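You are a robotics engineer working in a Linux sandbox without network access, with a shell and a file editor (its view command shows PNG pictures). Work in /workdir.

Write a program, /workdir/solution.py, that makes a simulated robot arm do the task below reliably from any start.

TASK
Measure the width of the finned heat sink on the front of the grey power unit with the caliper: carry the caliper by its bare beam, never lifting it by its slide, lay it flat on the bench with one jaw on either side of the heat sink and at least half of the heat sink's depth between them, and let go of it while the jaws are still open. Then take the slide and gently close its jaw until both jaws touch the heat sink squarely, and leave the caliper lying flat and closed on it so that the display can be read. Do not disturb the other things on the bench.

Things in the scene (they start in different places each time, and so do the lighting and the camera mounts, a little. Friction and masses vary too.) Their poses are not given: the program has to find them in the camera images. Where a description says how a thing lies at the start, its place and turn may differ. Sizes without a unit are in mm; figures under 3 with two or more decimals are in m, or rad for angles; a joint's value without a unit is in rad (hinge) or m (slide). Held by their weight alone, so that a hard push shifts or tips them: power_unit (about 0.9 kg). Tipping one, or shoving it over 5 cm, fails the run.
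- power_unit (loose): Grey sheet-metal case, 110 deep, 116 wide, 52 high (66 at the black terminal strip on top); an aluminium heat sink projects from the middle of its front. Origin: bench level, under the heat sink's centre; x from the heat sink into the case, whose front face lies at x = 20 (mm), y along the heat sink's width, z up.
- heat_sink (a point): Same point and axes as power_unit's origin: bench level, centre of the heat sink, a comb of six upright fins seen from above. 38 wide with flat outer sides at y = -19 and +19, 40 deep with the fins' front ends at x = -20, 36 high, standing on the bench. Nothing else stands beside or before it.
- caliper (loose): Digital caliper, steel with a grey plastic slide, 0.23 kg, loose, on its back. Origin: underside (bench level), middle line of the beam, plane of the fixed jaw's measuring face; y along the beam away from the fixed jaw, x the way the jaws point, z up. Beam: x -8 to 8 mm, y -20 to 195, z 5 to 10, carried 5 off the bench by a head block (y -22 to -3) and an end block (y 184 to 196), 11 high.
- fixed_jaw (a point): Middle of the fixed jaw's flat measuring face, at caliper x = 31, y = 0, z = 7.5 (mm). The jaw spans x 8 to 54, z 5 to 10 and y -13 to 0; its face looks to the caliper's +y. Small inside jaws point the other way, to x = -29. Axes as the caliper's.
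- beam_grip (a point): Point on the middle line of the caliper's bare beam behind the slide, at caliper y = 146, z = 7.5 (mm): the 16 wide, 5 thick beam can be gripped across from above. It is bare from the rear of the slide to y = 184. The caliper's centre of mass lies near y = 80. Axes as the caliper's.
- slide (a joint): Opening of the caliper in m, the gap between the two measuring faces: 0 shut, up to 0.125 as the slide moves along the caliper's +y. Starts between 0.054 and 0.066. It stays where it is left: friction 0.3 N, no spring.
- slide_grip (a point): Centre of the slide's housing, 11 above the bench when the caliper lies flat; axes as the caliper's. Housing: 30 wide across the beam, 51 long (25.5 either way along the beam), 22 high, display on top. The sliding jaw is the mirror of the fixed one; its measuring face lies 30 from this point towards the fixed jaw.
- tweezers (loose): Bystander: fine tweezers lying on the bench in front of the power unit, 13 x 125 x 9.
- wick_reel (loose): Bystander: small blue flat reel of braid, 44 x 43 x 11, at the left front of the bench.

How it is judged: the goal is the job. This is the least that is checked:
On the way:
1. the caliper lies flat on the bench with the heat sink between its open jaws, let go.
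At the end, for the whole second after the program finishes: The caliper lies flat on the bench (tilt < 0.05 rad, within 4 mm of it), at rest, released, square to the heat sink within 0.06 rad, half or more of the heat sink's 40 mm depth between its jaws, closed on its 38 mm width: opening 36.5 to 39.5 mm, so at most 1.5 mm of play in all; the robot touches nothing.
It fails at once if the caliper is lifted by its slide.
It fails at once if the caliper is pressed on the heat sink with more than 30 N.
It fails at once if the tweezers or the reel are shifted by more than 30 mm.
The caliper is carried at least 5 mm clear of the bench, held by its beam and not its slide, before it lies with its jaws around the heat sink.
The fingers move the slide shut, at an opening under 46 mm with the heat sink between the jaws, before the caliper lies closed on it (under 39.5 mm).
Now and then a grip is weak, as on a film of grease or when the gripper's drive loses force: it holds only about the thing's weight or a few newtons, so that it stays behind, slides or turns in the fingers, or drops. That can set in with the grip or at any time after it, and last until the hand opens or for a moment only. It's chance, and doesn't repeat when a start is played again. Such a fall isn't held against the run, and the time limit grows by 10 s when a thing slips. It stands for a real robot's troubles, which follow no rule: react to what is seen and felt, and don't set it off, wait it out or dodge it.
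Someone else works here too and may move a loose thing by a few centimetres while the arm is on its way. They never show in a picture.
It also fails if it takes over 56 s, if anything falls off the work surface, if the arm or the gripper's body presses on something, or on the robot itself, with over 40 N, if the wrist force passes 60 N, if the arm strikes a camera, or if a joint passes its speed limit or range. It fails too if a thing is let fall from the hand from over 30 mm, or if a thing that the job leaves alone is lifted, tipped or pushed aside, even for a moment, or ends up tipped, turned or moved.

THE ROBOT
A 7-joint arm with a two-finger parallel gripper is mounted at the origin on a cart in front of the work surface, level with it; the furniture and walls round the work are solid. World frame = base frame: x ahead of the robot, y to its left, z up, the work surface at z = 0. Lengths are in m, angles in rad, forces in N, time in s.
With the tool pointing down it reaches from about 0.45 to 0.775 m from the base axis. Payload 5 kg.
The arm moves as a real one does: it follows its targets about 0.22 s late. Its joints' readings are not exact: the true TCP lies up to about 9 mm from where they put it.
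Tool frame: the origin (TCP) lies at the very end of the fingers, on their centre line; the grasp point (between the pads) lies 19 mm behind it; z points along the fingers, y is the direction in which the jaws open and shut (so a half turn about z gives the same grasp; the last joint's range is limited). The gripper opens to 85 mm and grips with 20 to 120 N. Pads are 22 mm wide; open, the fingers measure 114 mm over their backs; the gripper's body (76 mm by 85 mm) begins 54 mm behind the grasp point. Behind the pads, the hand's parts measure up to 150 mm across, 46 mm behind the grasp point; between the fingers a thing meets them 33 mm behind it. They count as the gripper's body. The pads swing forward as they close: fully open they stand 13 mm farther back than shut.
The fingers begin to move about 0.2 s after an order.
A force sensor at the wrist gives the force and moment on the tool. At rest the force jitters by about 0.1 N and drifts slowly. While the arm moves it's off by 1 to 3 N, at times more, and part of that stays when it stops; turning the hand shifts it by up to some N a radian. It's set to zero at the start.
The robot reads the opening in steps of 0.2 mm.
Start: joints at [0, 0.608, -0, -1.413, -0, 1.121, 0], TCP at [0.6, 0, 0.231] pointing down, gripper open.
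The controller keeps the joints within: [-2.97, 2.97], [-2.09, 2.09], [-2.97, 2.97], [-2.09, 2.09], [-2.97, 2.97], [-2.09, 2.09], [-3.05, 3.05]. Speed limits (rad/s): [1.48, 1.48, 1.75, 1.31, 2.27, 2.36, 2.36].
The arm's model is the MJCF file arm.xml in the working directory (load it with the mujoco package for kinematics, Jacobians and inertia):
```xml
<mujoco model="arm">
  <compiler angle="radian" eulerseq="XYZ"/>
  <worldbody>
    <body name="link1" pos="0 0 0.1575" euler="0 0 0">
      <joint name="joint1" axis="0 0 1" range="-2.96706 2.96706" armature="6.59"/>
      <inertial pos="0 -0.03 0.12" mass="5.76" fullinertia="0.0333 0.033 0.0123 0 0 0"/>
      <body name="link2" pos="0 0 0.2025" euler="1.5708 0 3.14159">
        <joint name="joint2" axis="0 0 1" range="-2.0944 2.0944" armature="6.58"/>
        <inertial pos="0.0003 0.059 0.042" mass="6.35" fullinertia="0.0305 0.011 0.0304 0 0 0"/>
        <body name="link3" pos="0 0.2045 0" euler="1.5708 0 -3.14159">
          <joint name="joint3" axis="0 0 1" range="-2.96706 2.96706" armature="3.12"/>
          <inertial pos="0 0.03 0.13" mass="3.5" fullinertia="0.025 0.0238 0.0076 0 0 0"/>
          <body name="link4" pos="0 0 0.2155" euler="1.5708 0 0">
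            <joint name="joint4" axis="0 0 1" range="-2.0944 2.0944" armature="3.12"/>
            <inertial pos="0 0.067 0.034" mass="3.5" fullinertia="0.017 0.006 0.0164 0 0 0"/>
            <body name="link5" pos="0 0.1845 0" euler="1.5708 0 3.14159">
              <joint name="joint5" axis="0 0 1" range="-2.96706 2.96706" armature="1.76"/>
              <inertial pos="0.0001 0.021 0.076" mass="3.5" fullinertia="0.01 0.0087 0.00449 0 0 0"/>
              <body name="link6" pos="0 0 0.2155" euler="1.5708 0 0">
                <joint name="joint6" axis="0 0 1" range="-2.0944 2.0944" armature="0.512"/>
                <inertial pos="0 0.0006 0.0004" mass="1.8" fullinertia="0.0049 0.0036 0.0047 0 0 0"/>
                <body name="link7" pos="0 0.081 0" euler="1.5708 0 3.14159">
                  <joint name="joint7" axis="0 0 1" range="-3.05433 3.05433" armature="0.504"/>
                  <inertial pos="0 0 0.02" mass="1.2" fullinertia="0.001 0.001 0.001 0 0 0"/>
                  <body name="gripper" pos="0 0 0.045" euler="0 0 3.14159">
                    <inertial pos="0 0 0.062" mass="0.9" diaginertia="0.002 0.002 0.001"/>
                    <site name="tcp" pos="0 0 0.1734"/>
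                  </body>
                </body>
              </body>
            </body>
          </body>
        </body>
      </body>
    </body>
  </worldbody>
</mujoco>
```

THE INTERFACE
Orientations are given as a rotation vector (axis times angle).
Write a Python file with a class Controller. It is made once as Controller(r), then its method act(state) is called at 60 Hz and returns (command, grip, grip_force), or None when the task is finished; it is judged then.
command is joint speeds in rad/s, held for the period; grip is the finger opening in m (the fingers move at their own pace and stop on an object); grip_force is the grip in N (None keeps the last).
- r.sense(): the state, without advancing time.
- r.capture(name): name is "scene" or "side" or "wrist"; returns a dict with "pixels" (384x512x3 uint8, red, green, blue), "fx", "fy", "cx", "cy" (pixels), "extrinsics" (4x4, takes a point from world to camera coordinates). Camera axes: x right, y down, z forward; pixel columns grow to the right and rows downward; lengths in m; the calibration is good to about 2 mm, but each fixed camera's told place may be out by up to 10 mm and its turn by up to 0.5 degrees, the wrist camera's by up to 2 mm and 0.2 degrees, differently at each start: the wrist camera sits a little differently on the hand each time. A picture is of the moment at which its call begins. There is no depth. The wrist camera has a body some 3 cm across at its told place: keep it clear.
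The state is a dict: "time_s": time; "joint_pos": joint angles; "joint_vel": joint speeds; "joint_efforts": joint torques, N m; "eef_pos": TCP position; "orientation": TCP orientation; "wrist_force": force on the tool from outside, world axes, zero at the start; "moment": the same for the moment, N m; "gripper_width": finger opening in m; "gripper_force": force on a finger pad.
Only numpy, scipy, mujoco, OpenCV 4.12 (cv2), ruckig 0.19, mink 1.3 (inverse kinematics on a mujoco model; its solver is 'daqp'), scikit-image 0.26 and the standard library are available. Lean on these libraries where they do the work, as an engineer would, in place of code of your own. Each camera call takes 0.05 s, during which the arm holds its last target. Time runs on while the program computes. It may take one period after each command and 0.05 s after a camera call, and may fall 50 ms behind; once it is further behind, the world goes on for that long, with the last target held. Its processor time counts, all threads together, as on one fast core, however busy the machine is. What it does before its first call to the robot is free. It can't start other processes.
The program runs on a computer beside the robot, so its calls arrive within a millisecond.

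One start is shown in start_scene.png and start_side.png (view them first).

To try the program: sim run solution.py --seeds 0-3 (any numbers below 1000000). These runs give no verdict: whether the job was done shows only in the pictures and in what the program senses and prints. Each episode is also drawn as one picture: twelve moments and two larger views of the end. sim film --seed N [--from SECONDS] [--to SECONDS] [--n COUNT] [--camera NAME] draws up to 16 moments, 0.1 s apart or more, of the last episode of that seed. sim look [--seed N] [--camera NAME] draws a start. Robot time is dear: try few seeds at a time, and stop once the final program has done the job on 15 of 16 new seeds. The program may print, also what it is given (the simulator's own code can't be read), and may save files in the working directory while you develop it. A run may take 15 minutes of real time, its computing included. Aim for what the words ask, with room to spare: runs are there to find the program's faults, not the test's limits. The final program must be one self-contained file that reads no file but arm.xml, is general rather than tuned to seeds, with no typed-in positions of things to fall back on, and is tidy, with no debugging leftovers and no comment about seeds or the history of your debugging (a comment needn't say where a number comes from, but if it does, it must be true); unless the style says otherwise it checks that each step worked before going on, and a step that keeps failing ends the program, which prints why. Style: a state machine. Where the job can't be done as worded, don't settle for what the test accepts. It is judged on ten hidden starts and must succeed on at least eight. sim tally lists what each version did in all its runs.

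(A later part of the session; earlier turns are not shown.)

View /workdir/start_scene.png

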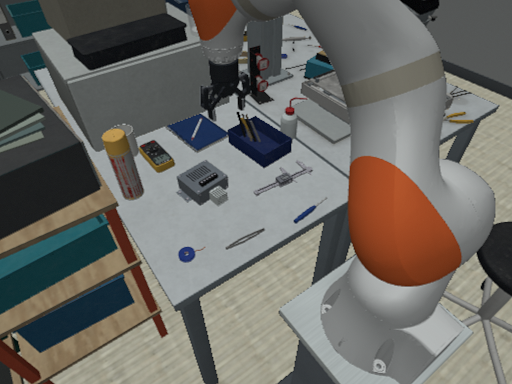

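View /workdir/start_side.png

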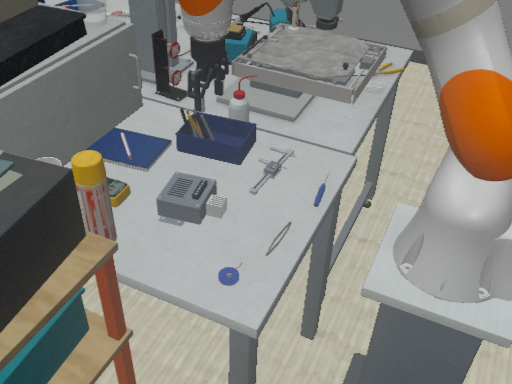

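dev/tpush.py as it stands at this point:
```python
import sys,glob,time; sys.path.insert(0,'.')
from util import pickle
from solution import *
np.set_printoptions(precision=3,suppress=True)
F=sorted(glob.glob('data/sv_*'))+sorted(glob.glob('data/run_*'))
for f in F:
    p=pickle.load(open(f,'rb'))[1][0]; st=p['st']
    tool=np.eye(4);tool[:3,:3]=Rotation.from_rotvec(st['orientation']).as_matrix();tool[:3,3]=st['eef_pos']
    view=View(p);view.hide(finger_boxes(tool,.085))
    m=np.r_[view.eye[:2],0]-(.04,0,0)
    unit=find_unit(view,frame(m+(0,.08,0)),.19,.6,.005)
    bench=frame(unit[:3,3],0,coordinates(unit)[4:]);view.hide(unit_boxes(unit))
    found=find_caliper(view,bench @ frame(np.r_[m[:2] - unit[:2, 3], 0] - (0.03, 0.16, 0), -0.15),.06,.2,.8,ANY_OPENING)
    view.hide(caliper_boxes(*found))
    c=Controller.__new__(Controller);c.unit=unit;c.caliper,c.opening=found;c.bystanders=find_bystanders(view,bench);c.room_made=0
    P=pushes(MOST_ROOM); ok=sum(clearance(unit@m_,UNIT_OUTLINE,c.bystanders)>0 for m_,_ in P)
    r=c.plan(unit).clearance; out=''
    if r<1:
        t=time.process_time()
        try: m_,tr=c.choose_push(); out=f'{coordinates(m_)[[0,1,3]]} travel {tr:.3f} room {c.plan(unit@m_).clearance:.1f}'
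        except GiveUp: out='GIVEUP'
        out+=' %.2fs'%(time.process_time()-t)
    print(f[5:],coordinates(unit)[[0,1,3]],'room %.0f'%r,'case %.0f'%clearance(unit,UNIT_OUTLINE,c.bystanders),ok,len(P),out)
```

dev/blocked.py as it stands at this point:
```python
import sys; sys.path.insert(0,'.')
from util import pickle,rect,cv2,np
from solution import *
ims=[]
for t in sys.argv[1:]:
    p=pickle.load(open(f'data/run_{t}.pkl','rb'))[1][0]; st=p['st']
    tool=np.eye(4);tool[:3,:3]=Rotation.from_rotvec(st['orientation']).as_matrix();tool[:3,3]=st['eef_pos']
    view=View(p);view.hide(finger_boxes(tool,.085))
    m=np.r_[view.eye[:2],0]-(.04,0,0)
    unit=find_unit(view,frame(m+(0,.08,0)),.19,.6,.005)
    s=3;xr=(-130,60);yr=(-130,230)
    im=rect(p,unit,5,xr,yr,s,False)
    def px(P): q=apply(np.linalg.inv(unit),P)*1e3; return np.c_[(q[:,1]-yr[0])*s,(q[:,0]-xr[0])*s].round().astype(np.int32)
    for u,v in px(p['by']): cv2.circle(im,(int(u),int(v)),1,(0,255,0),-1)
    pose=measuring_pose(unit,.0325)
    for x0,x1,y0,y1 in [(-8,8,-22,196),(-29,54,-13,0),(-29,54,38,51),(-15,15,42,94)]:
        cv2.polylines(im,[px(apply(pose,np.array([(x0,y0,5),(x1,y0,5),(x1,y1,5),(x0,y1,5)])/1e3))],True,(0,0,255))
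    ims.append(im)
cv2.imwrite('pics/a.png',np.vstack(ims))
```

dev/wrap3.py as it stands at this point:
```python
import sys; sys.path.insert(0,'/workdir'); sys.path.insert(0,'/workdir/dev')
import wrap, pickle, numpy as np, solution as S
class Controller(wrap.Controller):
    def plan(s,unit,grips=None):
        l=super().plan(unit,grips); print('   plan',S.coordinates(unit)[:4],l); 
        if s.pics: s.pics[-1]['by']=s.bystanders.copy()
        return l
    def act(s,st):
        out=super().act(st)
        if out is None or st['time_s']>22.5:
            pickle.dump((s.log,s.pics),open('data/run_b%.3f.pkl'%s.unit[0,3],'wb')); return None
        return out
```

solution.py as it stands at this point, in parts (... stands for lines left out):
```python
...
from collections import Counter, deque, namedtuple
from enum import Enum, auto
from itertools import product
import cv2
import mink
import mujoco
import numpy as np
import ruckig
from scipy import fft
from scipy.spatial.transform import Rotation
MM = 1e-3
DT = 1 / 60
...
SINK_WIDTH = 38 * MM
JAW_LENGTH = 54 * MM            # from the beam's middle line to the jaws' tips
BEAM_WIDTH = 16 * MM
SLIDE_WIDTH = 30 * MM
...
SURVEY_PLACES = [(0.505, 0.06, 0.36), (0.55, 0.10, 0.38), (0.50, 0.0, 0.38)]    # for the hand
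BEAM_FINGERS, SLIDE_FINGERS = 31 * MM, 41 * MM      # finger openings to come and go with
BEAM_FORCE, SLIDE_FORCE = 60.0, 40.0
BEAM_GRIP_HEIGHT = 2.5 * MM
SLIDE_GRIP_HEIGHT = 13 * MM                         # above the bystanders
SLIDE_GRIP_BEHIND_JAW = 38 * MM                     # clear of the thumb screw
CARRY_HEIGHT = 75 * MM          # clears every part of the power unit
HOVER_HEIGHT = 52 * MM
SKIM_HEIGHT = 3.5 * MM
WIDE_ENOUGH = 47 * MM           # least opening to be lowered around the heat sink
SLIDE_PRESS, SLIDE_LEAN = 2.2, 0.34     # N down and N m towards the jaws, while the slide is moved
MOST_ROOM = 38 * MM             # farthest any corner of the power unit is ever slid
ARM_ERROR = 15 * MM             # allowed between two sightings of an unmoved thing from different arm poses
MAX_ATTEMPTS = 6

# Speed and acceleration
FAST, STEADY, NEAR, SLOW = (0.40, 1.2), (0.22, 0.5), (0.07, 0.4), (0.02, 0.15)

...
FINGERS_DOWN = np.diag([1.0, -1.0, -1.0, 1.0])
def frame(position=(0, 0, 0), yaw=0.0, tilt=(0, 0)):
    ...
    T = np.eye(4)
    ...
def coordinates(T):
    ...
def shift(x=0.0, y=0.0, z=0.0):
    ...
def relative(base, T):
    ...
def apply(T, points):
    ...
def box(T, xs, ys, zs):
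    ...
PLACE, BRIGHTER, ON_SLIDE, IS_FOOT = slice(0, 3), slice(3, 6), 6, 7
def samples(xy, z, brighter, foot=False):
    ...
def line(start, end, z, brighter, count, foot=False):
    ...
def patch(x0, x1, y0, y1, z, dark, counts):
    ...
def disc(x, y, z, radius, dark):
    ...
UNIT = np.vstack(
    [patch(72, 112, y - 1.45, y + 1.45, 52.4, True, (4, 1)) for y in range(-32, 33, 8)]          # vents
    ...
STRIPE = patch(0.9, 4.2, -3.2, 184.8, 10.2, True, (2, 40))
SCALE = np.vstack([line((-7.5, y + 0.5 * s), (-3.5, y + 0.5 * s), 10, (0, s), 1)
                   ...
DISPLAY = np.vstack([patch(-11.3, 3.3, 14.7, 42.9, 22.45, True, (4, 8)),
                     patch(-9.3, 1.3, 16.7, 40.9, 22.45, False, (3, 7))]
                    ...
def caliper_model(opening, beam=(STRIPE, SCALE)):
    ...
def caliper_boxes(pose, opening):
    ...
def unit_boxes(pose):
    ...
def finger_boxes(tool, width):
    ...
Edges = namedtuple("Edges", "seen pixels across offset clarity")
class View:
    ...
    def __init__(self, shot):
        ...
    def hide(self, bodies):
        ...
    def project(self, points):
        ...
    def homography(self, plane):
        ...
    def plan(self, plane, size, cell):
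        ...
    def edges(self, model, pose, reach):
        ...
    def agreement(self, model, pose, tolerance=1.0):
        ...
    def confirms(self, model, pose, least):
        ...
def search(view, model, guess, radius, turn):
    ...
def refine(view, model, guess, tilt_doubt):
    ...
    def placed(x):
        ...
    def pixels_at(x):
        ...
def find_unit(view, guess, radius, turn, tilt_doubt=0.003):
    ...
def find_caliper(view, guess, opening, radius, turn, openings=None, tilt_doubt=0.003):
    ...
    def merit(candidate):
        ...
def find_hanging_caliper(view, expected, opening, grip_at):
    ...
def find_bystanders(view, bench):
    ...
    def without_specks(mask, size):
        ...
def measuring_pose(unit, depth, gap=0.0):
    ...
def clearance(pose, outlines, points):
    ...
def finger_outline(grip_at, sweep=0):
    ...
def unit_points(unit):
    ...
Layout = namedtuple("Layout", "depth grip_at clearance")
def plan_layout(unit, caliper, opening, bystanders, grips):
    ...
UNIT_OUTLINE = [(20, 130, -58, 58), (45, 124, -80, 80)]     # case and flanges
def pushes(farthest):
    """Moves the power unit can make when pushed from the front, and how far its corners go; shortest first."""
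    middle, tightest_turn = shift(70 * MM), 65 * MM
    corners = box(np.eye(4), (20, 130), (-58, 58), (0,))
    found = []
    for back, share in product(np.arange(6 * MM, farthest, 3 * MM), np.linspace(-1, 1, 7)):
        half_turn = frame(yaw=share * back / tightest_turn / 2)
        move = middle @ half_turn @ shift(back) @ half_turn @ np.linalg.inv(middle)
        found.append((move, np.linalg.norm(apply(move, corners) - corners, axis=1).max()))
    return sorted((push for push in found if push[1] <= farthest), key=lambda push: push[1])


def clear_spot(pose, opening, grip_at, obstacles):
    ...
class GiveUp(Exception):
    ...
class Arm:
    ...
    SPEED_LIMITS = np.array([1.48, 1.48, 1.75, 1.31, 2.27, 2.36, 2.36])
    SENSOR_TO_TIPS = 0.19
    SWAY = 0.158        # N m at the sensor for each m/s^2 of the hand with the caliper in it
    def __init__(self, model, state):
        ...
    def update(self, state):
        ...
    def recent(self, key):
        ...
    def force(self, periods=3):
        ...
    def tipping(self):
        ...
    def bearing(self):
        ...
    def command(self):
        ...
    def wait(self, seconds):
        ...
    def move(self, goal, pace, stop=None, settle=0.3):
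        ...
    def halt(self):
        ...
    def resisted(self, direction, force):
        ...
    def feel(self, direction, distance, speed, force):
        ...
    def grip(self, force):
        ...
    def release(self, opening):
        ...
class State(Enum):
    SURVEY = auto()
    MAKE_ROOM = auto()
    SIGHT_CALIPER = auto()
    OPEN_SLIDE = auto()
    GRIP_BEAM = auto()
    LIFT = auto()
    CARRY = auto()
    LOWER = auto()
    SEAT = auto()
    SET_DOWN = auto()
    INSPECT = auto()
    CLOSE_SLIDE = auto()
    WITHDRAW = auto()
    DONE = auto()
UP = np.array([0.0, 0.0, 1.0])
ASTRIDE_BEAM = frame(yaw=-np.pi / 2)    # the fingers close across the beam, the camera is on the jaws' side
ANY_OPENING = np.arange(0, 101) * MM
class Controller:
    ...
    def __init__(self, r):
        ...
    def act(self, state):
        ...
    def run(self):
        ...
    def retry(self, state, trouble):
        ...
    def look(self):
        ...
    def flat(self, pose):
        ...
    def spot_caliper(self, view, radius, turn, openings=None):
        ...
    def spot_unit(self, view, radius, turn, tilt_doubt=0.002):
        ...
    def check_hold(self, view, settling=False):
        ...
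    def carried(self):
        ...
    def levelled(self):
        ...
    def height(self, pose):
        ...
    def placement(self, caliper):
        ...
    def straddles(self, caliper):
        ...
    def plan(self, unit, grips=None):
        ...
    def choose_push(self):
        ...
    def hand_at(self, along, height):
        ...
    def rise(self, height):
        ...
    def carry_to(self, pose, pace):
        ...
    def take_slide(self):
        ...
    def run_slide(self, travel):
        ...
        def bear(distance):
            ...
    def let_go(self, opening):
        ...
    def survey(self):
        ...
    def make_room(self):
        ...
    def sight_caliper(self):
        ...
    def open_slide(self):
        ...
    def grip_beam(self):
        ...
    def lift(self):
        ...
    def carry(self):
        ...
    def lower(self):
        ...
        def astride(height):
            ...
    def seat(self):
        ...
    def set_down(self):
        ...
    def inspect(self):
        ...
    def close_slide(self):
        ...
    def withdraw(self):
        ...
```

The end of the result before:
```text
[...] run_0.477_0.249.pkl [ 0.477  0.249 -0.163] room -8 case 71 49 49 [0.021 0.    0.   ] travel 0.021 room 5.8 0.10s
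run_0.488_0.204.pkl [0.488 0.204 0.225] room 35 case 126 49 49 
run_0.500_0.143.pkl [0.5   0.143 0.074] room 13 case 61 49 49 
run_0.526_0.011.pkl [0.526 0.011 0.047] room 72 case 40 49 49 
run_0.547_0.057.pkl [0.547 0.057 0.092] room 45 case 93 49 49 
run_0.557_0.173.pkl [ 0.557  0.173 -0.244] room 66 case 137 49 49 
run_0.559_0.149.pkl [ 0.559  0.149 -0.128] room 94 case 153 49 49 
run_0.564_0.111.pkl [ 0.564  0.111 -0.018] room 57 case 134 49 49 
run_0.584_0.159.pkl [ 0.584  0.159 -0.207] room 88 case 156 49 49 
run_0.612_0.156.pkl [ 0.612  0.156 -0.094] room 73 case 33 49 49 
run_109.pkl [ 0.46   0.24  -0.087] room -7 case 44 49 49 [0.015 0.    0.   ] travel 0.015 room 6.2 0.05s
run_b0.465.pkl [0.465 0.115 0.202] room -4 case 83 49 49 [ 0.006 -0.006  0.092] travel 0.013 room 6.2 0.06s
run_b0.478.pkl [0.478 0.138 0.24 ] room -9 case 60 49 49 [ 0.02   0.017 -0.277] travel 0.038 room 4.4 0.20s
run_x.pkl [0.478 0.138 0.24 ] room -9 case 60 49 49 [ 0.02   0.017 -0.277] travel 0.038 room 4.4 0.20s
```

```bash
cd /workdir && sed -i "s/if out is None or st\['time_s'\]>22.5:/if out is None:/" dev/wrap3.py && sim run dev/wrap.py --seeds 126,127
```

```text
seed 126: ran (42.33 s, 1.03 s of it while the program computed)
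  peaks (forces smoothed over 0.04 s; joint_speed as a share of its limit): {'wrist_N': 12.14, 'joint_speed': 0.48}; upsets: ['caliper was moved 18 mm at 13.2 s']
  printed:
    [0.0] survey
    1.1 s: a bystander lies where the caliper has to go; next MAKE_ROOM
    [1.1] make_room
       unit True [ 0.4765  0.142   0.0036  0.24   -0.0017 -0.0129] [207 243]
    9.2 s: slid the power unit by up to 38 mm and turned it by about 0.28 rad
    [9.2] survey
    [11.5] sight_caliper
       cal True [ 0.4256 -0.2653  0.0025 -0.1266 -0.0021 -0.0125] 0.0610 163
    [13.7] grip_beam
       cal True [ 0.4263 -0.2634  0.0033 -0.1251 -0.0021 -0.0125] 0.0608 121
       cal True [ 0.4264 -0.2629  0.0032 -0.1246 -0.0021 -0.0125] 0.0605 89
    [16.9] lift
       held None [-0.0002  0.1651  0.0048 -1.5688 -0.005   0.    ]
    [17.9] carry
       held None [-0.0001  0.1653  0.0048 -1.5699 -0.005   0.    ]
       unit True [ 0.4922  0.1619  0.004  -0.0119  0.0005 -0.0121] [111 113]
    [21.5] lower
       held None [-0.0001  0.1653  0.0048 -1.57   -0.005   0.    ]
       held None [-0.0001  0.1653  0.0048 -1.5698 -0.005   0.    ]
    [24.2] seat
    [30.1] inspect
       cal True [ 0.4555  0.1435  0.003  -0.0105  0.0005 -0.0121] 0.0607 120
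       unit True [ 0.4922  0.1621  0.0039 -0.011   0.001  -0.0128] [125 150]
    31.4 s: opening 60.7 mm, gap at the fixed jaw 0.0 mm, depth 37.5 mm, skew 0.000 rad, tilt 0.011 rad
    [31.4] close_slide
       cal True [ 0.4553  0.1438  0.0032 -0.0109  0.001  -0.0128] 0.0607 115
    [38.9] inspect
       cal True [ 0.4554  0.1436  0.003  -0.0095  0.001  -0.0128] 0.0383 121
       unit True [ 0.492   0.1621  0.004  -0.0102  0.001  -0.0128] [130 156]
    39.9 s: opening 38.3 mm, gap at the fixed jaw -0.1 mm, depth 37.5 mm, skew 0.001 rad, tilt 0.009 rad
    [39.9] withdraw
    Done: the caliper lies closed on the heat sink, opening 38.3 mm.
    saved 0.478_0.138
seed 127: ran (54.33 s, 1.48 s of it while the program computed)
  peaks (forces smoothed over 0.04 s; joint_speed as a share of its limit): {'wrist_N': 16.97, 'joint_speed': 0.58}
  printed:
    [0.0] survey
    1.1 s: a bystander lies where the caliper has to go; next MAKE_ROOM
    [1.1] make_room
       unit True [ 0.4642  0.1181  0.0027  0.2041  0.0031 -0.0125] [206 243]
    6.8 s: slid the power unit by up to 13 mm and turned it by about 0.09 rad
    [6.8] survey
    [9.0] sight_caliper
       cal True [ 0.4729 -0.1681  0.0022  0.1551  0.0016 -0.0115] 0.0579 164
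    [11.1] grip_beam
       cal True [ 0.4726 -0.1666  0.0026  0.1569  0.0016 -0.0115] 0.0576 117
       cal True [ 0.4725 -0.1664  0.0023  0.1578  0.0016 -0.0115] 0.0577 89
    [14.3] lift
       held None [ 0.0001  0.1346  0.0038 -1.5687  0.0022 -0.    ]
    [15.3] carry
       held State.LIFT [ 0.      0.1336  0.0063 -1.5697 -0.1345 -0.    ]
    16.9 s: the caliper slipped on the way; next LIFT
    [16.9] lift
       held State.SET_DOWN [-0.      0.1335  0.0066 -1.5691 -0.1297  0.    ]
    18.1 s: the caliper slipped as it was lifted; next SET_DOWN
    [18.1] set_down
    [23.0] survey
    [25.4] sight_caliper
       cal True [ 0.4726 -0.1668  0.002   0.1574  0.0019 -0.0096] 0.0580 164
    [27.4] grip_beam
       cal True [ 0.4723 -0.1654  0.0025  0.1591  0.0019 -0.0096] 0.0577 117
       cal True [ 0.4722 -0.1652  0.002   0.16    0.0019 -0.0096] 0.0578 89
    [30.7] lift
       held None [ 0.0001  0.1346  0.0037 -1.5694 -0.0011 -0.    ]
    [31.7] carry
       held None [ 0.0001  0.1346  0.0037 -1.5695 -0.0011 -0.    ]
       unit True [ 0.4707  0.116   0.0031  0.2745 -0.0005 -0.0157] [126 129]
    [34.6] lower
       held None [ 0.0001  0.1346  0.0037 -1.5694 -0.0011  0.    ]
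       unit True [ 0.4702  0.117   0.0035  0.2757 -0.0006 -0.0157] [69 73]
       held None [ 0.0001  0.1346  0.0037 -1.5692 -0.0011  0.    ]
    [37.3] seat
    [42.6] inspect
       cal True [ 0.4315  0.086   0.0026  0.2754 -0.0006 -0.0157] 0.0575 121
       unit True [ 0.4704  0.1168  0.0031  0.2737 -0.0007 -0.0162] [ 97 122]
    43.6 s: opening 57.5 mm, gap at the fixed jaw 0.1 mm, depth 28.2 mm, skew 0.002 rad, tilt 0.008 rad
    [43.6] close_slide
       cal True [ 0.4313  0.0863  0.0023  0.2756 -0.0007 -0.0162] 0.0575 115
    [50.9] inspect
       cal True [ 0.4316  0.0861  0.0023  0.2764 -0.0007 -0.0162] 0.0384 121
       unit True [ 0.4704  0.1168  0.0031  0.2746 -0.0005 -0.0165] [103 126]
    51.8 s: opening 38.4 mm, gap at the fixed jaw -0.1 mm, depth 28.3 mm, skew 0.002 rad, tilt 0.007 rad
    [51.8] withdraw
    Done: the caliper lies closed on the heat sink, opening 38.4 mm.
    saved 0.465_0.115
seed 126 drawn, picture: /workdir/pics/film_88_126.png
seed 127 drawn, picture: /workdir/pics/film_88_127.png
2 run
```

View /workdir/pics/film_88_126.png

View /workdir/pics/film_88_127.png

```bash
cd /workdir && sim tally | tail -4
```

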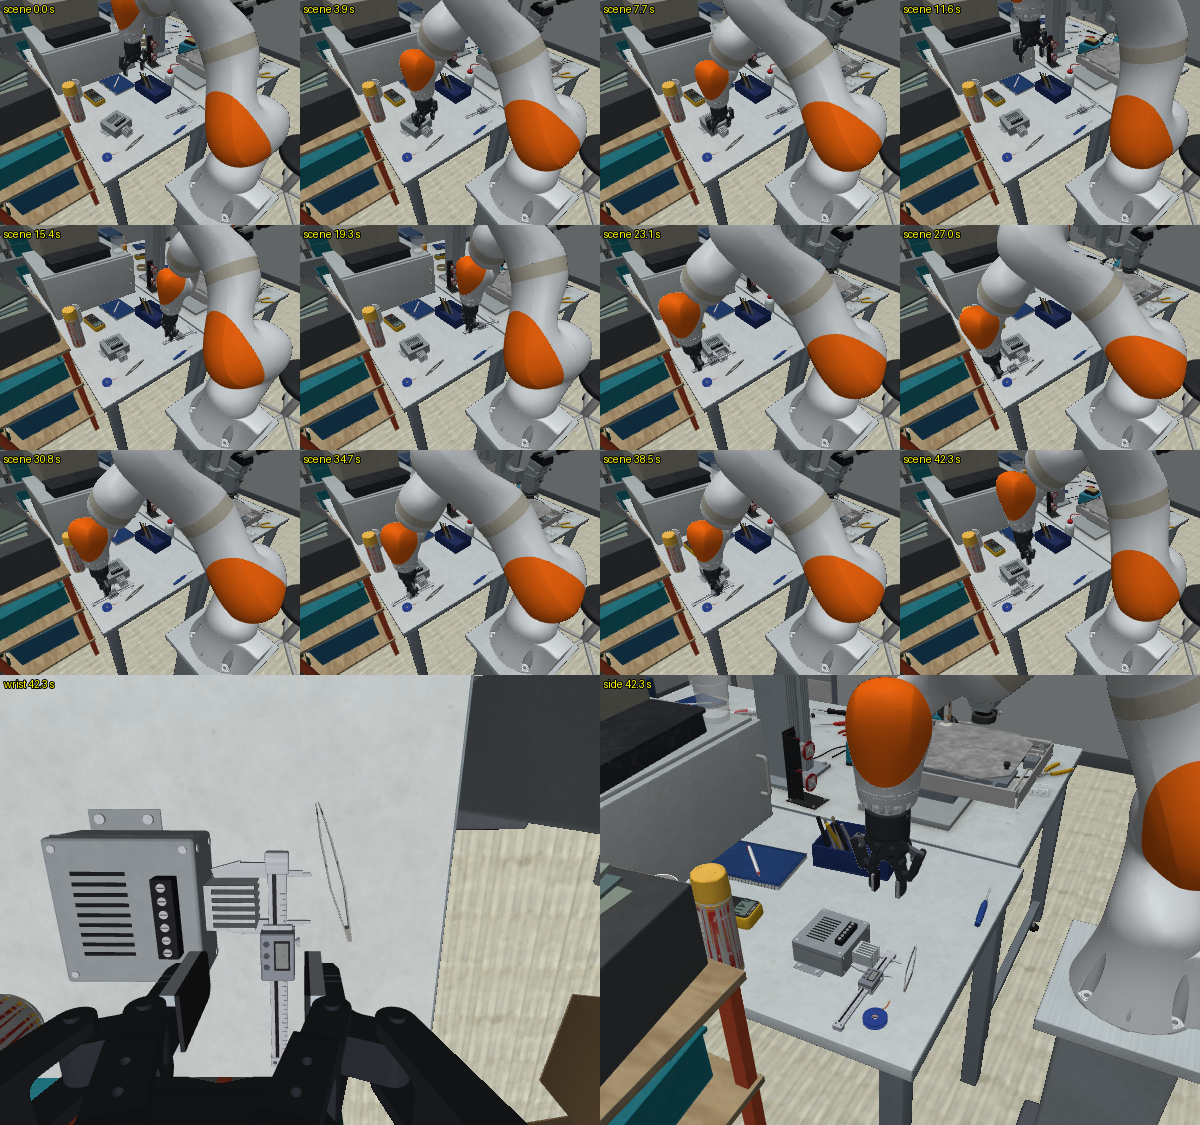

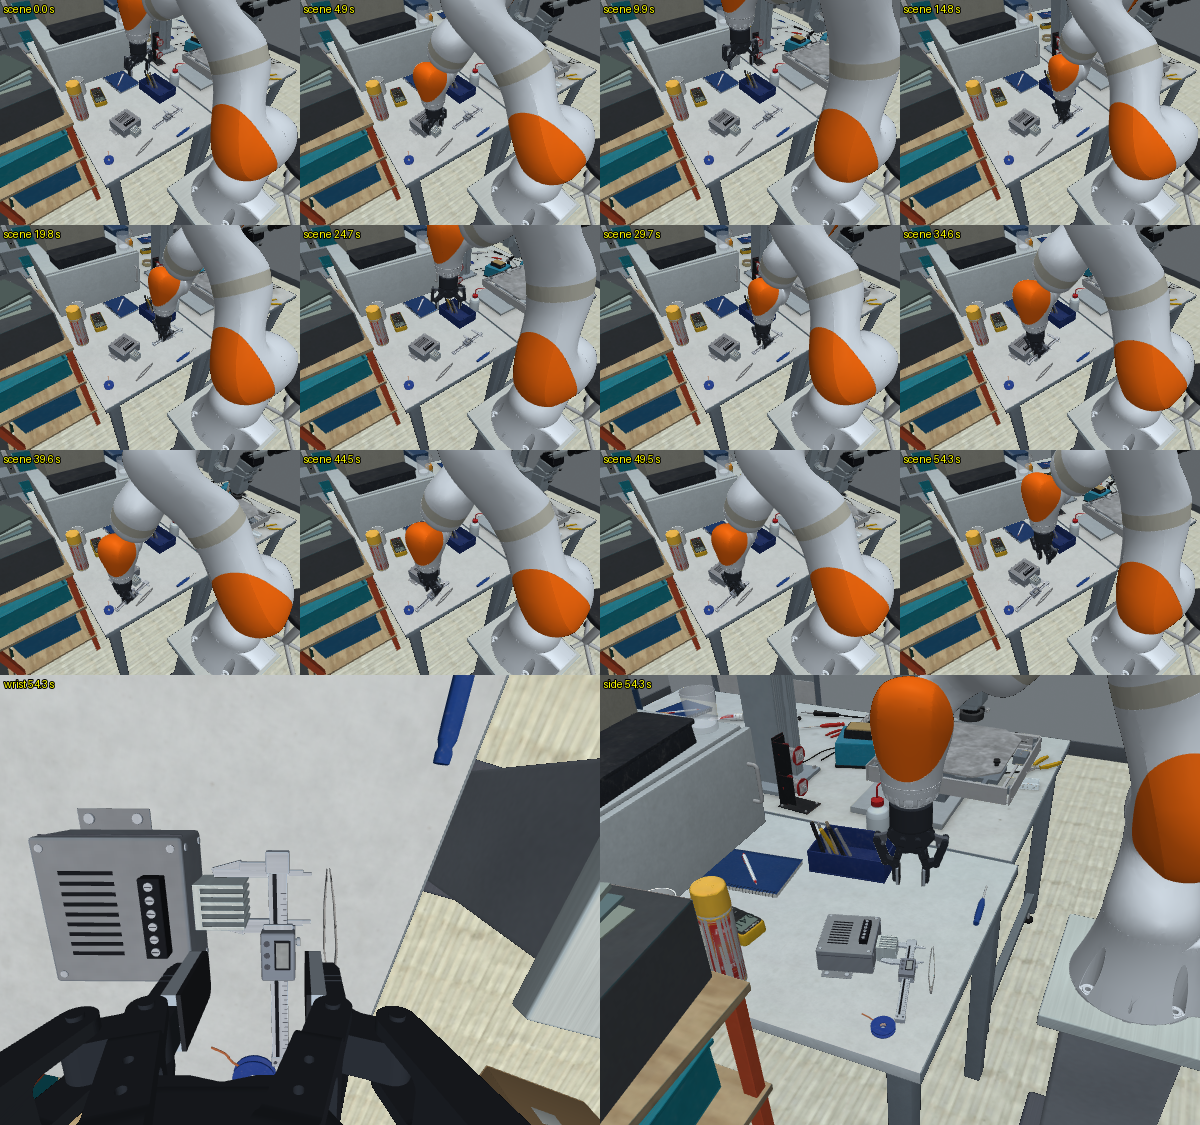

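```text
version 17, dev/wrap3.py: 1 runs, on seeds 109; peak wrist force 11 N, highest fall 0 mm, largest shift of a thing to be left alone 0 mm
version 18, solution.py: 17 runs, on seeds 109,112-127; peak wrist force 25 N, highest fall 0 mm, largest shift of a thing to be left alone 0 mm
version 19, dev/wrap3.py: 2 runs, on seeds 126-127; peak wrist force 3 N, highest fall 0 mm, largest shift of a thing to be left alone 0 mm
The program as it stands hasn't run.
```

```bash
cd /workdir && sim tally | grep "dev/wrap.py"; sed -i 's/shift(70 \* MM), 65 \* MM/shift(70 * MM), 75 * MM/; s/MOST_ROOM = 38 \* MM /MOST_ROOM = 40 * MM /' solution.py && python dev/tpush.py | grep -E "travel|GIVE"; grep -n "tightest_turn\|MOST_ROOM" solution.py
```

```text
sv_1799221829886751389.pkl [0.442 0.222 0.224] room -4 case 66 54 54 [ 0.006  0.004 -0.053] travel 0.010 room 5.3 0.03s
sv_1799221834179102533.pkl [0.458 0.105 0.14 ] room -8 case 78 54 54 [0.015 0.    0.   ] travel 0.015 room 7.0 0.07s
sv_1799221839037187134.pkl [ 0.421  0.179 -0.239] room -14 case 27 54 54 [0.021 0.    0.   ] travel 0.021 room 5.9 0.10s
sv_1799221839408903132.pkl [ 0.476  0.25  -0.163] room -8 case 70 54 54 [0.021 0.    0.   ] travel 0.021 room 5.3 0.09s
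run_0.421_0.179.pkl [ 0.421  0.179 -0.24 ] room -14 case 27 54 54 [0.021 0.    0.   ] travel 0.021 room 6.2 0.09s
run_0.439_0.081.pkl [ 0.439  0.081 -0.056] room -14 case 67 54 54 [0.027 0.    0.   ] travel 0.027 room 7.9 0.15s
run_0.442_0.221.pkl [0.442 0.221 0.224] room -5 case 65 54 54 [ 0.009  0.003 -0.04 ] travel 0.012 room 6.3 0.04s
run_0.458_0.105.pkl [0.458 0.105 0.14 ] room -8 case 78 54 54 [0.015 0.    0.   ] travel 0.015 room 6.8 0.07s
run_0.465_0.115.pkl [0.465 0.115 0.202] room -4 case 83 54 54 [ 0.009 -0.008  0.12 ] travel 0.018 room 6.5 0.08s
run_0.477_0.249.pkl [ 0.477  0.249 -0.163] room -8 case 71 54 54 [0.021 0.    0.   ] travel 0.021 room 5.8 0.09s
run_0.478_0.138.pkl [0.478 0.138 0.24 ] room -9 case 60 54 54 [ 0.02  -0.014  0.24 ] travel 0.035 room 1.4 0.21s
run_109.pkl [ 0.46   0.24  -0.087] room -7 case 44 54 54 [0.015 0.    0.   ] travel 0.015 room 6.2 0.07s
run_b0.465.pkl [0.465 0.115 0.202] room -4 case 83 54 54 [ 0.009 -0.008  0.12 ] travel 0.018 room 6.5 0.09s
run_b0.478.pkl [0.478 0.138 0.24 ] room -9 case 60 54 54 [ 0.02  -0.014  0.24 ] travel 0.035 room 1.4 0.22s
run_x.pkl [0.478 0.138 0.24 ] room -9 case 60 54 54 [ 0.02  -0.014  0.24 ] travel 0.035 room 1.4 0.22s
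44:MOST_ROOM = 40 * MM             # farthest any corner of the power unit is ever slid
397:    middle, tightest_turn = shift(70 * MM), 75 * MM
401:        half_turn = frame(yaw=share * back / tightest_turn / 2)
685:        for push, travel in pushes(MOST_ROOM - self.room_made):
```

```bash
cd /workdir && sed -i 's/shift(70 \* MM), 75 \* MM/shift(70 * MM), 70 * MM/; s/MOST_ROOM = 40 \* MM /MOST_ROOM = 42 * MM /' solution.py && python dev/tpush.py | grep -E "travel|GIVE"; python -m pyflakes solution.py; sed -n 388,408p solution.py
```

```text
sv_1799221829886751389.pkl [0.442 0.222 0.224] room -4 case 66 54 54 [ 0.006  0.004 -0.057] travel 0.010 room 5.6 0.03s
sv_1799221834179102533.pkl [0.458 0.105 0.14 ] room -8 case 78 54 54 [0.015 0.    0.   ] travel 0.015 room 7.0 0.07s
sv_1799221839037187134.pkl [ 0.421  0.179 -0.239] room -14 case 27 54 54 [0.021 0.    0.   ] travel 0.021 room 5.9 0.09s
sv_1799221839408903132.pkl [ 0.476  0.25  -0.163] room -8 case 70 54 54 [0.021 0.    0.   ] travel 0.021 room 5.3 0.09s
run_0.421_0.179.pkl [ 0.421  0.179 -0.24 ] room -14 case 27 54 54 [0.021 0.    0.   ] travel 0.021 room 6.2 0.10s
run_0.439_0.081.pkl [ 0.439  0.081 -0.056] room -14 case 67 54 54 [0.027 0.    0.   ] travel 0.027 room 7.9 0.14s
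run_0.442_0.221.pkl [0.442 0.221 0.224] room -5 case 65 54 54 [ 0.009  0.003 -0.043] travel 0.012 room 6.6 0.04s
run_0.458_0.105.pkl [0.458 0.105 0.14 ] room -8 case 78 54 54 [0.015 0.    0.   ] travel 0.015 room 6.8 0.07s
run_0.465_0.115.pkl [0.465 0.115 0.202] room -4 case 83 54 54 [ 0.006 -0.006  0.086] travel 0.012 room 5.5 0.06s
run_0.477_0.249.pkl [ 0.477  0.249 -0.163] room -8 case 71 54 54 [0.021 0.    0.   ] travel 0.021 room 5.8 0.09s
run_0.478_0.138.pkl [0.478 0.138 0.24 ] room -9 case 60 54 54 [ 0.02  -0.015  0.257] travel 0.036 room 2.9 0.22s
run_109.pkl [ 0.46   0.24  -0.087] room -7 case 44 54 54 [0.015 0.    0.   ] travel 0.015 room 6.2 0.06s
run_b0.465.pkl [0.465 0.115 0.202] room -4 case 83 54 54 [ 0.006 -0.006  0.086] travel 0.012 room 5.5 0.06s
run_b0.478.pkl [0.478 0.138 0.24 ] room -9 case 60 54 54 [ 0.02  -0.015  0.257] travel 0.036 room 2.9 0.22s
run_x.pkl [0.478 0.138 0.24 ] room -9 case 60 54 54 [ 0.02  -0.015  0.257] travel 0.036 room 2.9 0.22s
            choices.append((cost, Layout(depth, grip, min(body, fingers))))
    return min(choices)[1]


UNIT_OUTLINE = [(20, 130, -58, 58), (45, 124, -80, 80)]     # case and flanges


def pushes(farthest):
    """Moves the power unit can make when pushed from the front, and how far its corners go; shortest first."""
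    middle, tightest_turn = shift(70 * MM), 70 * MM
    corners = box(np.eye(4), (20, 130), (-58, 58), (0,))
    found = []
    for back, share in product(np.arange(6 * MM, farthest, 3 * MM), np.linspace(-1, 1, 7)):
        half_turn = frame(yaw=share * back / tightest_turn / 2)
        move = middle @ half_turn @ shift(back) @ half_turn @ np.linalg.inv(middle)
        found.append((move, np.linalg.norm(apply(move, corners) - corners, axis=1).max()))
    return sorted((push for push in found if push[1] <= farthest), key=lambda push: push[1])


def clear_spot(pose, opening, grip_at, obstacles):
    """The nearest place to `pose` where the caliper can be put down, or None."""
```

```bash
cd /workdir && sed -i 's/shift(70 \* MM), 70 \* MM/shift(70 * MM), 65 * MM/; s/MOST_ROOM = 42 \* MM /MOST_ROOM = 38 * MM /' solution.py && python dev/tpush.py | grep -E "b0\.|GIVE"; md5sum solution.py; sim run solution.py --seeds 200-205
```

```text
run_b0.465.pkl [0.465 0.115 0.202] room -4 case 83 49 49 [ 0.006 -0.006  0.092] travel 0.013 room 6.2 0.06s
run_b0.478.pkl [0.478 0.138 0.24 ] room -9 case 60 49 49 [ 0.02   0.017 -0.277] travel 0.038 room 4.4 0.21s
dc5830e158cf7af5a5ba620423157a7c  solution.py
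seed 200: ran (39.28 s, 0.61 s of it while the program computed)
  peaks (forces smoothed over 0.04 s; joint_speed as a share of its limit): {'wrist_N': 12.04, 'joint_speed': 0.5}
  printed:
    7.6 s: the caliper slipped as it was lifted; next SET_DOWN
    28.6 s: opening 55.1 mm, gap at the fixed jaw -0.1 mm, depth 32.7 mm, skew 0.001 rad, tilt 0.004 rad
    36.9 s: opening 38.4 mm, gap at the fixed jaw -0.1 mm, depth 33.0 mm, skew 0.001 rad, tilt 0.007 rad
    Done: the caliper lies closed on the heat sink, opening 38.4 mm.
seed 201: ran (30.57 s, 0.62 s of it while the program computed)
  peaks (forces smoothed over 0.04 s; joint_speed as a share of its limit): {'wrist_N': 11.53, 'joint_speed': 0.59}
  printed:
    19.3 s: opening 64.9 mm, gap at the fixed jaw -0.0 mm, depth 32.8 mm, skew 0.003 rad, tilt 0.008 rad
    28.1 s: opening 38.5 mm, gap at the fixed jaw 0.1 mm, depth 32.6 mm, skew 0.003 rad, tilt 0.005 rad
    Done: the caliper lies closed on the heat sink, opening 38.5 mm.
seed 202: ran (44.28 s, 1.14 s of it while the program computed)
  peaks (forces smoothed over 0.04 s; joint_speed as a share of its limit): {'wrist_N': 13.13, 'joint_speed': 0.56}
  printed:
    8.8 s: the caliper slipped on the way; next SET_DOWN
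    33.5 s: opening 56.8 mm, gap at the fixed jaw 0.1 mm, depth 32.4 mm, skew 0.001 rad, tilt 0.004 rad
    41.8 s: opening 38.4 mm, gap at the fixed jaw 0.1 mm, depth 32.5 mm, skew 0.001 rad, tilt 0.005 rad
    Done: the caliper lies closed on the heat sink, opening 38.4 mm.
seed 203: ran (37.39 s, 0.68 s of it while the program computed)
  peaks (forces smoothed over 0.04 s; joint_speed as a share of its limit): {'wrist_N': 23.28, 'joint_speed': 0.6}; upsets: ['caliper was moved 23 mm at 3.0 s']
  printed:
    7.5 s: the caliper slipped as it was lifted; next SET_DOWN
    26.1 s: opening 62.9 mm, gap at the fixed jaw -0.1 mm, depth 32.8 mm, skew 0.001 rad, tilt 0.004 rad
    34.9 s: opening 38.3 mm, gap at the fixed jaw -0.1 mm, depth 32.9 mm, skew 0.003 rad, tilt 0.005 rad
    Done: the caliper lies closed on the heat sink, opening 38.3 mm.
seed 204: ran (31.04 s, 0.66 s of it while the program computed)
  peaks (forces smoothed over 0.04 s; joint_speed as a share of its limit): {'wrist_N': 11.28, 'joint_speed': 0.57}
  printed:
    19.7 s: opening 66.1 mm, gap at the fixed jaw -0.0 mm, depth 32.7 mm, skew 0.001 rad, tilt 0.007 rad
    28.6 s: opening 38.3 mm, gap at the fixed jaw -0.1 mm, depth 32.7 mm, skew 0.001 rad, tilt 0.010 rad
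    Done: the caliper lies closed on the heat sink, opening 38.3 mm.
seed 205: ran (39.73 s, 1.03 s of it while the program computed)
  peaks (forces smoothed over 0.04 s; joint_speed as a share of its limit): {'wrist_N': 11.27, 'joint_speed': 0.52}; upsets: ['caliper was moved 21 mm at 11.7 s']
  printed:
    1.1 s: a bystander lies where the caliper has to go; next MAKE_ROOM
    7.5 s: slid the power unit by up to 30 mm and turned it by about 0.00 rad
    28.9 s: opening 58.9 mm, gap at the fixed jaw 0.1 mm, depth 35.8 mm, skew -0.001 rad, tilt 0.005 rad
    37.3 s: opening 38.3 mm, gap at the fixed jaw -0.1 mm, depth 35.9 mm, skew -0.001 rad, tilt 0.012 rad
    Done: the caliper lies closed on the heat sink, opening 38.3 mm.
seed 200 drawn, picture: /workdir/pics/film_94_200.png
seed 201 drawn, picture: /workdir/pics/film_94_201.png
seed 202 drawn, picture: /workdir/pics/film_94_202.png
seed 203 drawn, picture: /workdir/pics/film_94_203.png
seed 204 drawn, picture: /workdir/pics/film_94_204.png
seed 205 drawn, picture: /workdir/pics/film_94_205.png
6 run
```

```bash
cd /workdir && sim run solution.py --seeds 206-210
```

```text
seed 206: ran (30.32 s, 0.59 s of it while the program computed)
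  peaks (forces smoothed over 0.04 s; joint_speed as a share of its limit): {'wrist_N': 12.7, 'joint_speed': 0.49}; upsets: ['caliper was moved 22 mm at 2.9 s']
  printed:
    19.3 s: opening 62.0 mm, gap at the fixed jaw 0.1 mm, depth 37.3 mm, skew 0.001 rad, tilt 0.008 rad
    27.9 s: opening 38.4 mm, gap at the fixed jaw -0.0 mm, depth 37.4 mm, skew 0.001 rad, tilt 0.004 rad
    Done: the caliper lies closed on the heat sink, opening 38.4 mm.
seed 207: ran (3.03 s, 0.57 s of it while the program computed)
  peaks (forces smoothed over 0.04 s; joint_speed as a share of its limit): {'wrist_N': 2.61, 'joint_speed': 0.45}
  printed:
    1.1 s: a bystander lies where the caliper has to go; next MAKE_ROOM
    Giving up: there is no room for the caliper without disturbing a bystander.
seed 208: ran (29.95 s, 0.65 s of it while the program computed)
  peaks (forces smoothed over 0.04 s; joint_speed as a share of its limit): {'wrist_N': 13.34, 'joint_speed': 0.59}
  printed:
    19.2 s: opening 57.6 mm, gap at the fixed jaw 0.0 mm, depth 32.8 mm, skew 0.001 rad, tilt 0.009 rad
    27.5 s: opening 38.4 mm, gap at the fixed jaw -0.0 mm, depth 32.7 mm, skew 0.000 rad, tilt 0.005 rad
    Done: the caliper lies closed on the heat sink, opening 38.4 mm.
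seed 209: ran (37.33 s, 0.68 s of it while the program computed)
  peaks (forces smoothed over 0.04 s; joint_speed as a share of its limit): {'wrist_N': 10.56, 'joint_speed': 0.54}
  printed:
    7.5 s: the caliper slipped as it was lifted; next SET_DOWN
    26.6 s: opening 55.6 mm, gap at the fixed jaw 0.1 mm, depth 32.9 mm, skew 0.003 rad, tilt 0.004 rad
    34.9 s: opening 38.3 mm, gap at the fixed jaw -0.2 mm, depth 32.9 mm, skew 0.003 rad, tilt 0.012 rad
    Done: the caliper lies closed on the heat sink, opening 38.3 mm.
seed 210: ran (31.5 s, 0.67 s of it while the program computed)
  peaks (forces smoothed over 0.04 s; joint_speed as a share of its limit): {'wrist_N': 13.17, 'joint_speed': 0.52}; upsets: ['caliper was moved 23 mm at 3.0 s']
  printed:
    20.1 s: opening 64.3 mm, gap at the fixed jaw 0.1 mm, depth 32.6 mm, skew 0.001 rad, tilt 0.007 rad
    29.0 s: opening 38.4 mm, gap at the fixed jaw -0.1 mm, depth 32.6 mm, skew -0.000 rad, tilt 0.005 rad
    Done: the caliper lies closed on the heat sink, opening 38.4 mm.
seed 206 drawn, picture: /workdir/pics/film_99_206.png
seed 207 drawn, picture: /workdir/pics/film_99_207.png
seed 208 drawn, picture: /workdir/pics/film_99_208.png
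seed 209 drawn, picture: /workdir/pics/film_99_209.png
seed 210 drawn, picture: /workdir/pics/film_99_210.png
5 run
```

```bash
cd /workdir && rm data/run_b*; sim run dev/wrap3.py --seeds 207 | grep -v "plan \[" ; T=$(ls data | grep run_b | sed 's/run_//; s/.pkl//'); python dev/blocked.py $T; python dev/tpush.py | tail -3
```

View /workdir/pics/a.png

```text
seed 207: ran (3.06 s, 0.59 s of it while the program computed)
  peaks (forces smoothed over 0.04 s; joint_speed as a share of its limit): {'wrist_N': 2.61, 'joint_speed': 0.45}
  printed:
    [0.0] survey
    1.1 s: a bystander lies where the caliper has to go; next MAKE_ROOM
    [1.1] make_room
    Giving up: there is no room for the caliper without disturbing a bystander.
    saved x
seed 207 drawn, picture: /workdir/pics/film_100_207.png
1 run
run_109.pkl [ 0.46   0.24  -0.087] room -7 case 44 49 49 [0.015 0.    0.   ] travel 0.015 room 6.2 0.06s
run_b0.457.pkl [0.457 0.172 0.034] room -15 case 29 49 49 GIVEUP 0.20s
run_x.pkl [0.457 0.172 0.034] room -15 case 29 49 49 GIVEUP 0.21s
```

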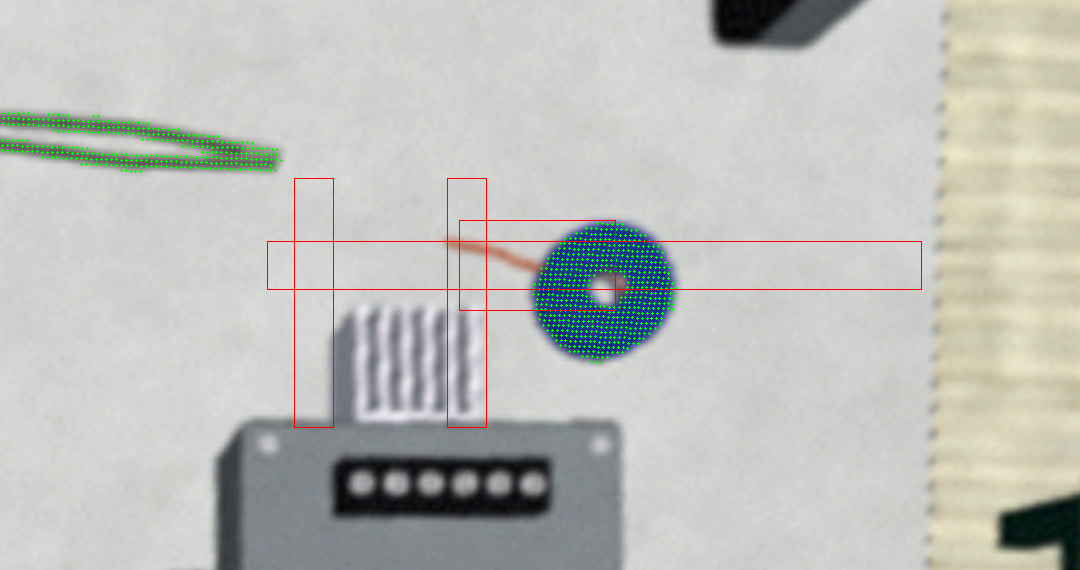

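```bash
cd /workdir && sim run solution.py --seeds 211-215; sim tally | tail -5; md5sum solution.py
```

```text
seed 211: ran (29.97 s, 0.57 s of it while the program computed)
  peaks (forces smoothed over 0.04 s; joint_speed as a share of its limit): {'wrist_N': 10.08, 'joint_speed': 0.66}; upsets: ['caliper was moved 22 mm at 2.9 s']
  printed:
    19.2 s: opening 55.6 mm, gap at the fixed jaw 0.1 mm, depth 32.9 mm, skew 0.002 rad, tilt 0.005 rad
    27.5 s: opening 38.4 mm, gap at the fixed jaw -0.0 mm, depth 32.9 mm, skew 0.002 rad, tilt 0.005 rad
    Done: the caliper lies closed on the heat sink, opening 38.4 mm.
seed 212: ran (37.86 s, 0.99 s of it while the program computed)
  peaks (forces smoothed over 0.04 s; joint_speed as a share of its limit): {'wrist_N': 14.92, 'joint_speed': 0.56}
  printed:
    1.1 s: a bystander lies where the caliper has to go; next MAKE_ROOM
    6.3 s: slid the power unit by up to 9 mm and turned it by about 0.00 rad
    27.1 s: opening 57.2 mm, gap at the fixed jaw -0.1 mm, depth 37.4 mm, skew 0.002 rad, tilt 0.016 rad
    35.4 s: opening 38.3 mm, gap at the fixed jaw -0.2 mm, depth 37.5 mm, skew 0.002 rad, tilt 0.009 rad
    Done: the caliper lies closed on the heat sink, opening 38.3 mm.
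seed 213: ran (30.45 s, 0.63 s of it while the program computed)
  peaks (forces smoothed over 0.04 s; joint_speed as a share of its limit): {'wrist_N': 11.23, 'joint_speed': 0.61}
  printed:
    19.4 s: opening 57.5 mm, gap at the fixed jaw 0.1 mm, depth 32.6 mm, skew 0.001 rad, tilt 0.004 rad
    28.0 s: opening 38.4 mm, gap at the fixed jaw 0.0 mm, depth 32.5 mm, skew 0.001 rad, tilt 0.006 rad
    Done: the caliper lies closed on the heat sink, opening 38.4 mm.
seed 214: ran (31.32 s, 0.56 s of it while the program computed)
  peaks (forces smoothed over 0.04 s; joint_speed as a share of its limit): {'wrist_N': 11.27, 'joint_speed': 0.55}; upsets: ['caliper was moved 24 mm at 3.0 s']
  printed:
    20.3 s: opening 59.8 mm, gap at the fixed jaw -0.1 mm, depth 32.4 mm, skew 0.001 rad, tilt 0.007 rad
    28.9 s: opening 38.3 mm, gap at the fixed jaw -0.2 mm, depth 32.4 mm, skew 0.001 rad, tilt 0.012 rad
    Done: the caliper lies closed on the heat sink, opening 38.3 mm.
seed 215: ran (31.02 s, 0.59 s of it while the program computed)
  peaks (forces smoothed over 0.04 s; joint_speed as a share of its limit): {'wrist_N': 12.77, 'joint_speed': 0.5}; upsets: ['caliper was moved 25 mm at 2.8 s']
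  printed:
    20.0 s: opening 65.0 mm, gap at the fixed jaw 0.2 mm, depth 32.6 mm, skew 0.000 rad, tilt 0.004 rad
    28.6 s: opening 38.5 mm, gap at the fixed jaw 0.0 mm, depth 32.7 mm, skew 0.000 rad, tilt 0.004 rad
    Done: the caliper lies closed on the heat sink, opening 38.5 mm.
seed 211 drawn, picture: /workdir/pics/film_105_211.png
seed 212 drawn, picture: /workdir/pics/film_105_212.png
seed 213 drawn, picture: /workdir/pics/film_105_213.png
seed 214 drawn, picture: /workdir/pics/film_105_214.png
seed 215 drawn, picture: /workdir/pics/film_105_215.png
5 run
version 17, dev/wrap3.py: 1 runs, on seeds 109; peak wrist force 11 N, highest fall 0 mm, largest shift of a thing to be left alone 0 mm
version 18, solution.py: 17 runs, on seeds 109,112-127; peak wrist force 25 N, highest fall 0 mm, largest shift of a thing to be left alone 0 mm
version 19, dev/wrap3.py: 2 runs, on seeds 126-127; peak wrist force 3 N, highest fall 0 mm, largest shift of a thing to be left alone 0 mm
version 20, solution.py as it stands: 16 runs, on seeds 200-215; peak wrist force 23 N, highest fall 0 mm, largest shift of a thing to be left alone 0 mm
version 21, dev/wrap3.py: 1 runs, on seeds 207; peak wrist force 3 N, highest fall 0 mm, largest shift of a thing to be left alone 0 mm
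dc5830e158cf7af5a5ba620423157a7c  solution.py
```

```bash
cd /workdir && python - <<'E'
import cv2,glob,numpy as np
ims=[]
for s in range(200,216):
    f=[x for x in glob.glob(f'pics/film_*_{s}.png') if 'film_100_' not in x][0]
    im=cv2.imread(f)[675:,:600][100:410,20:470].copy(); cv2.putText(im,str(s),(5,20),0,.7,(0,0,255),2); ims.append(im)
cv2.imwrite('pics/a.png',np.vstack([np.hstack(ims[i:i+4]) for i in range(0,16,4)]))
E
grep -n -i "seed\|debug\|todo\|pickle\|open(" solution.py; awk 'length>120' solution.py; wc -l solution.py
```

View /workdir/pics/a.png

```text
996 solution.py
```

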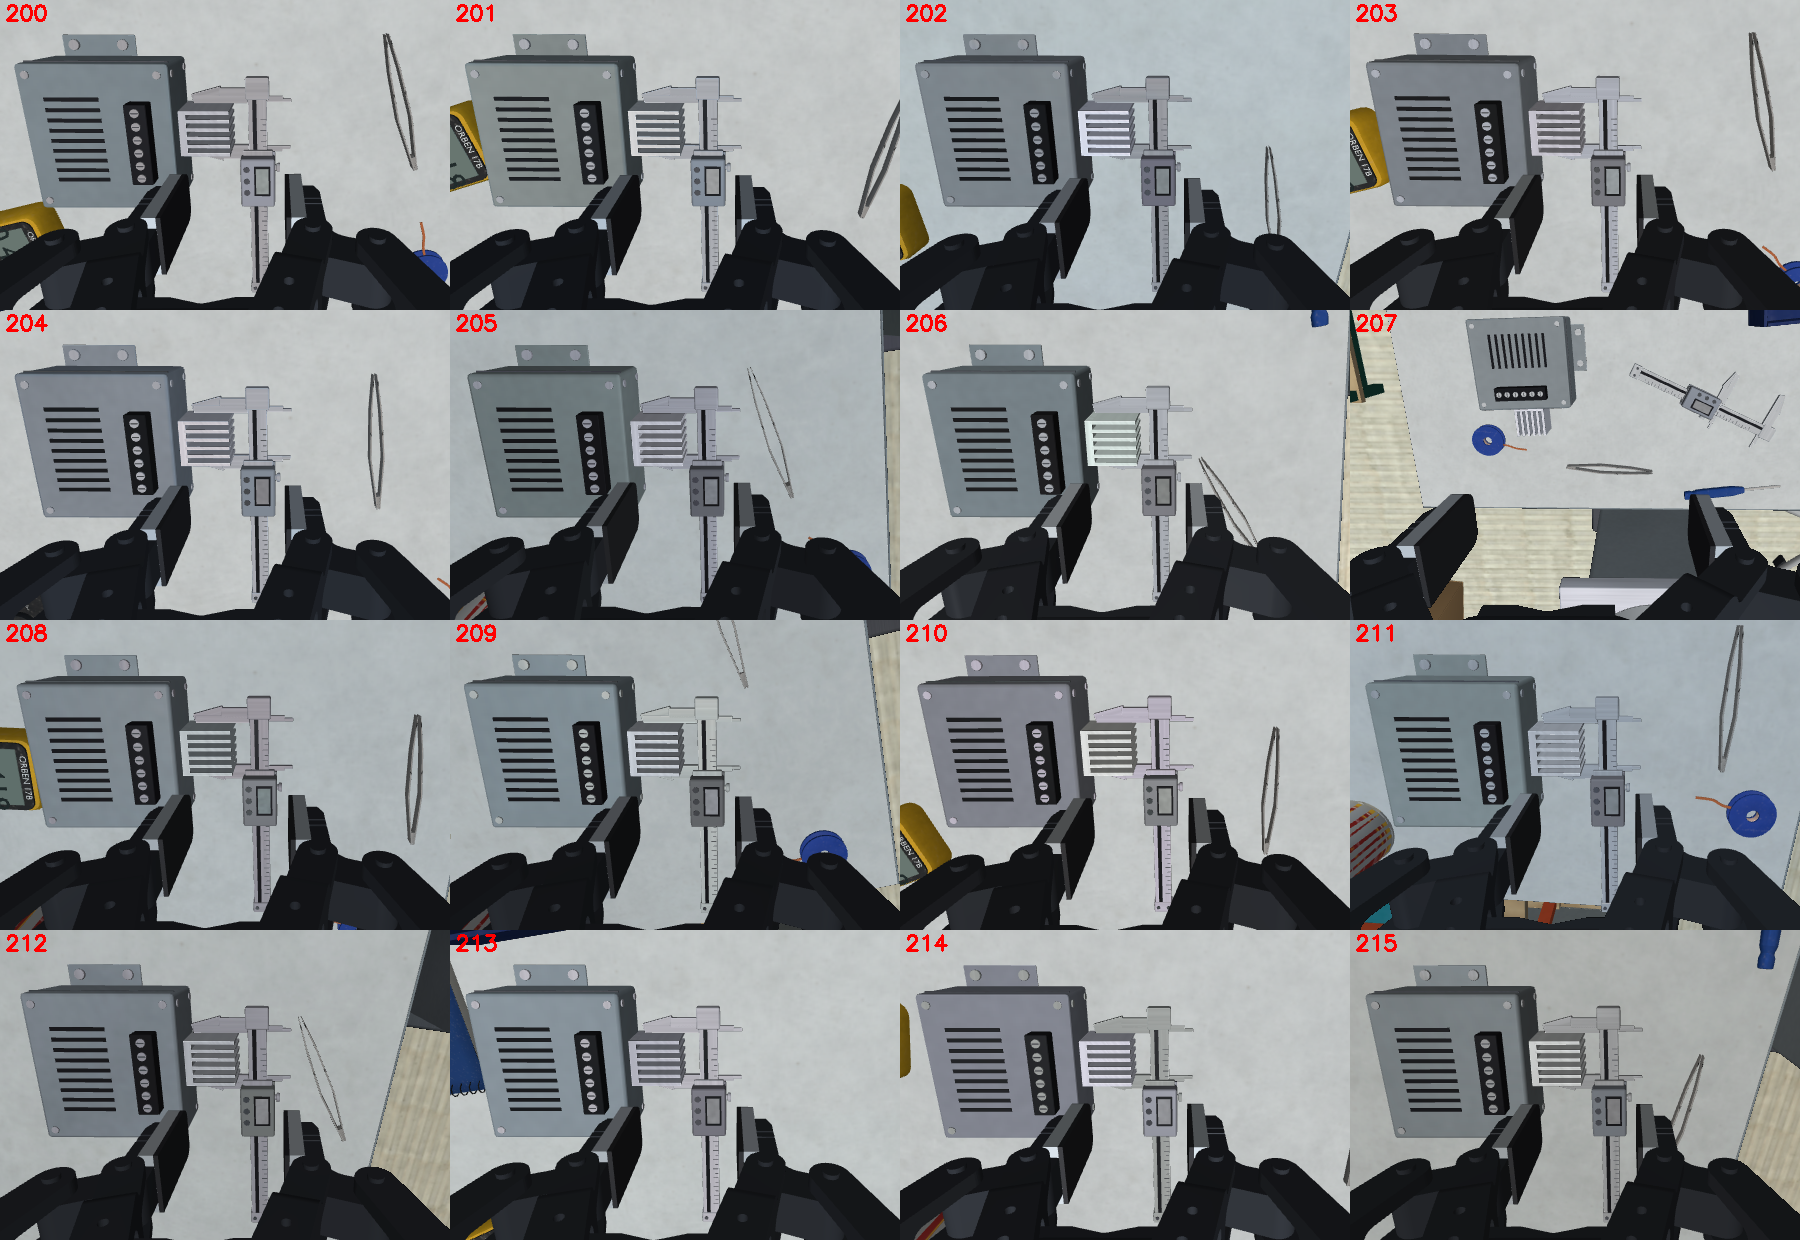

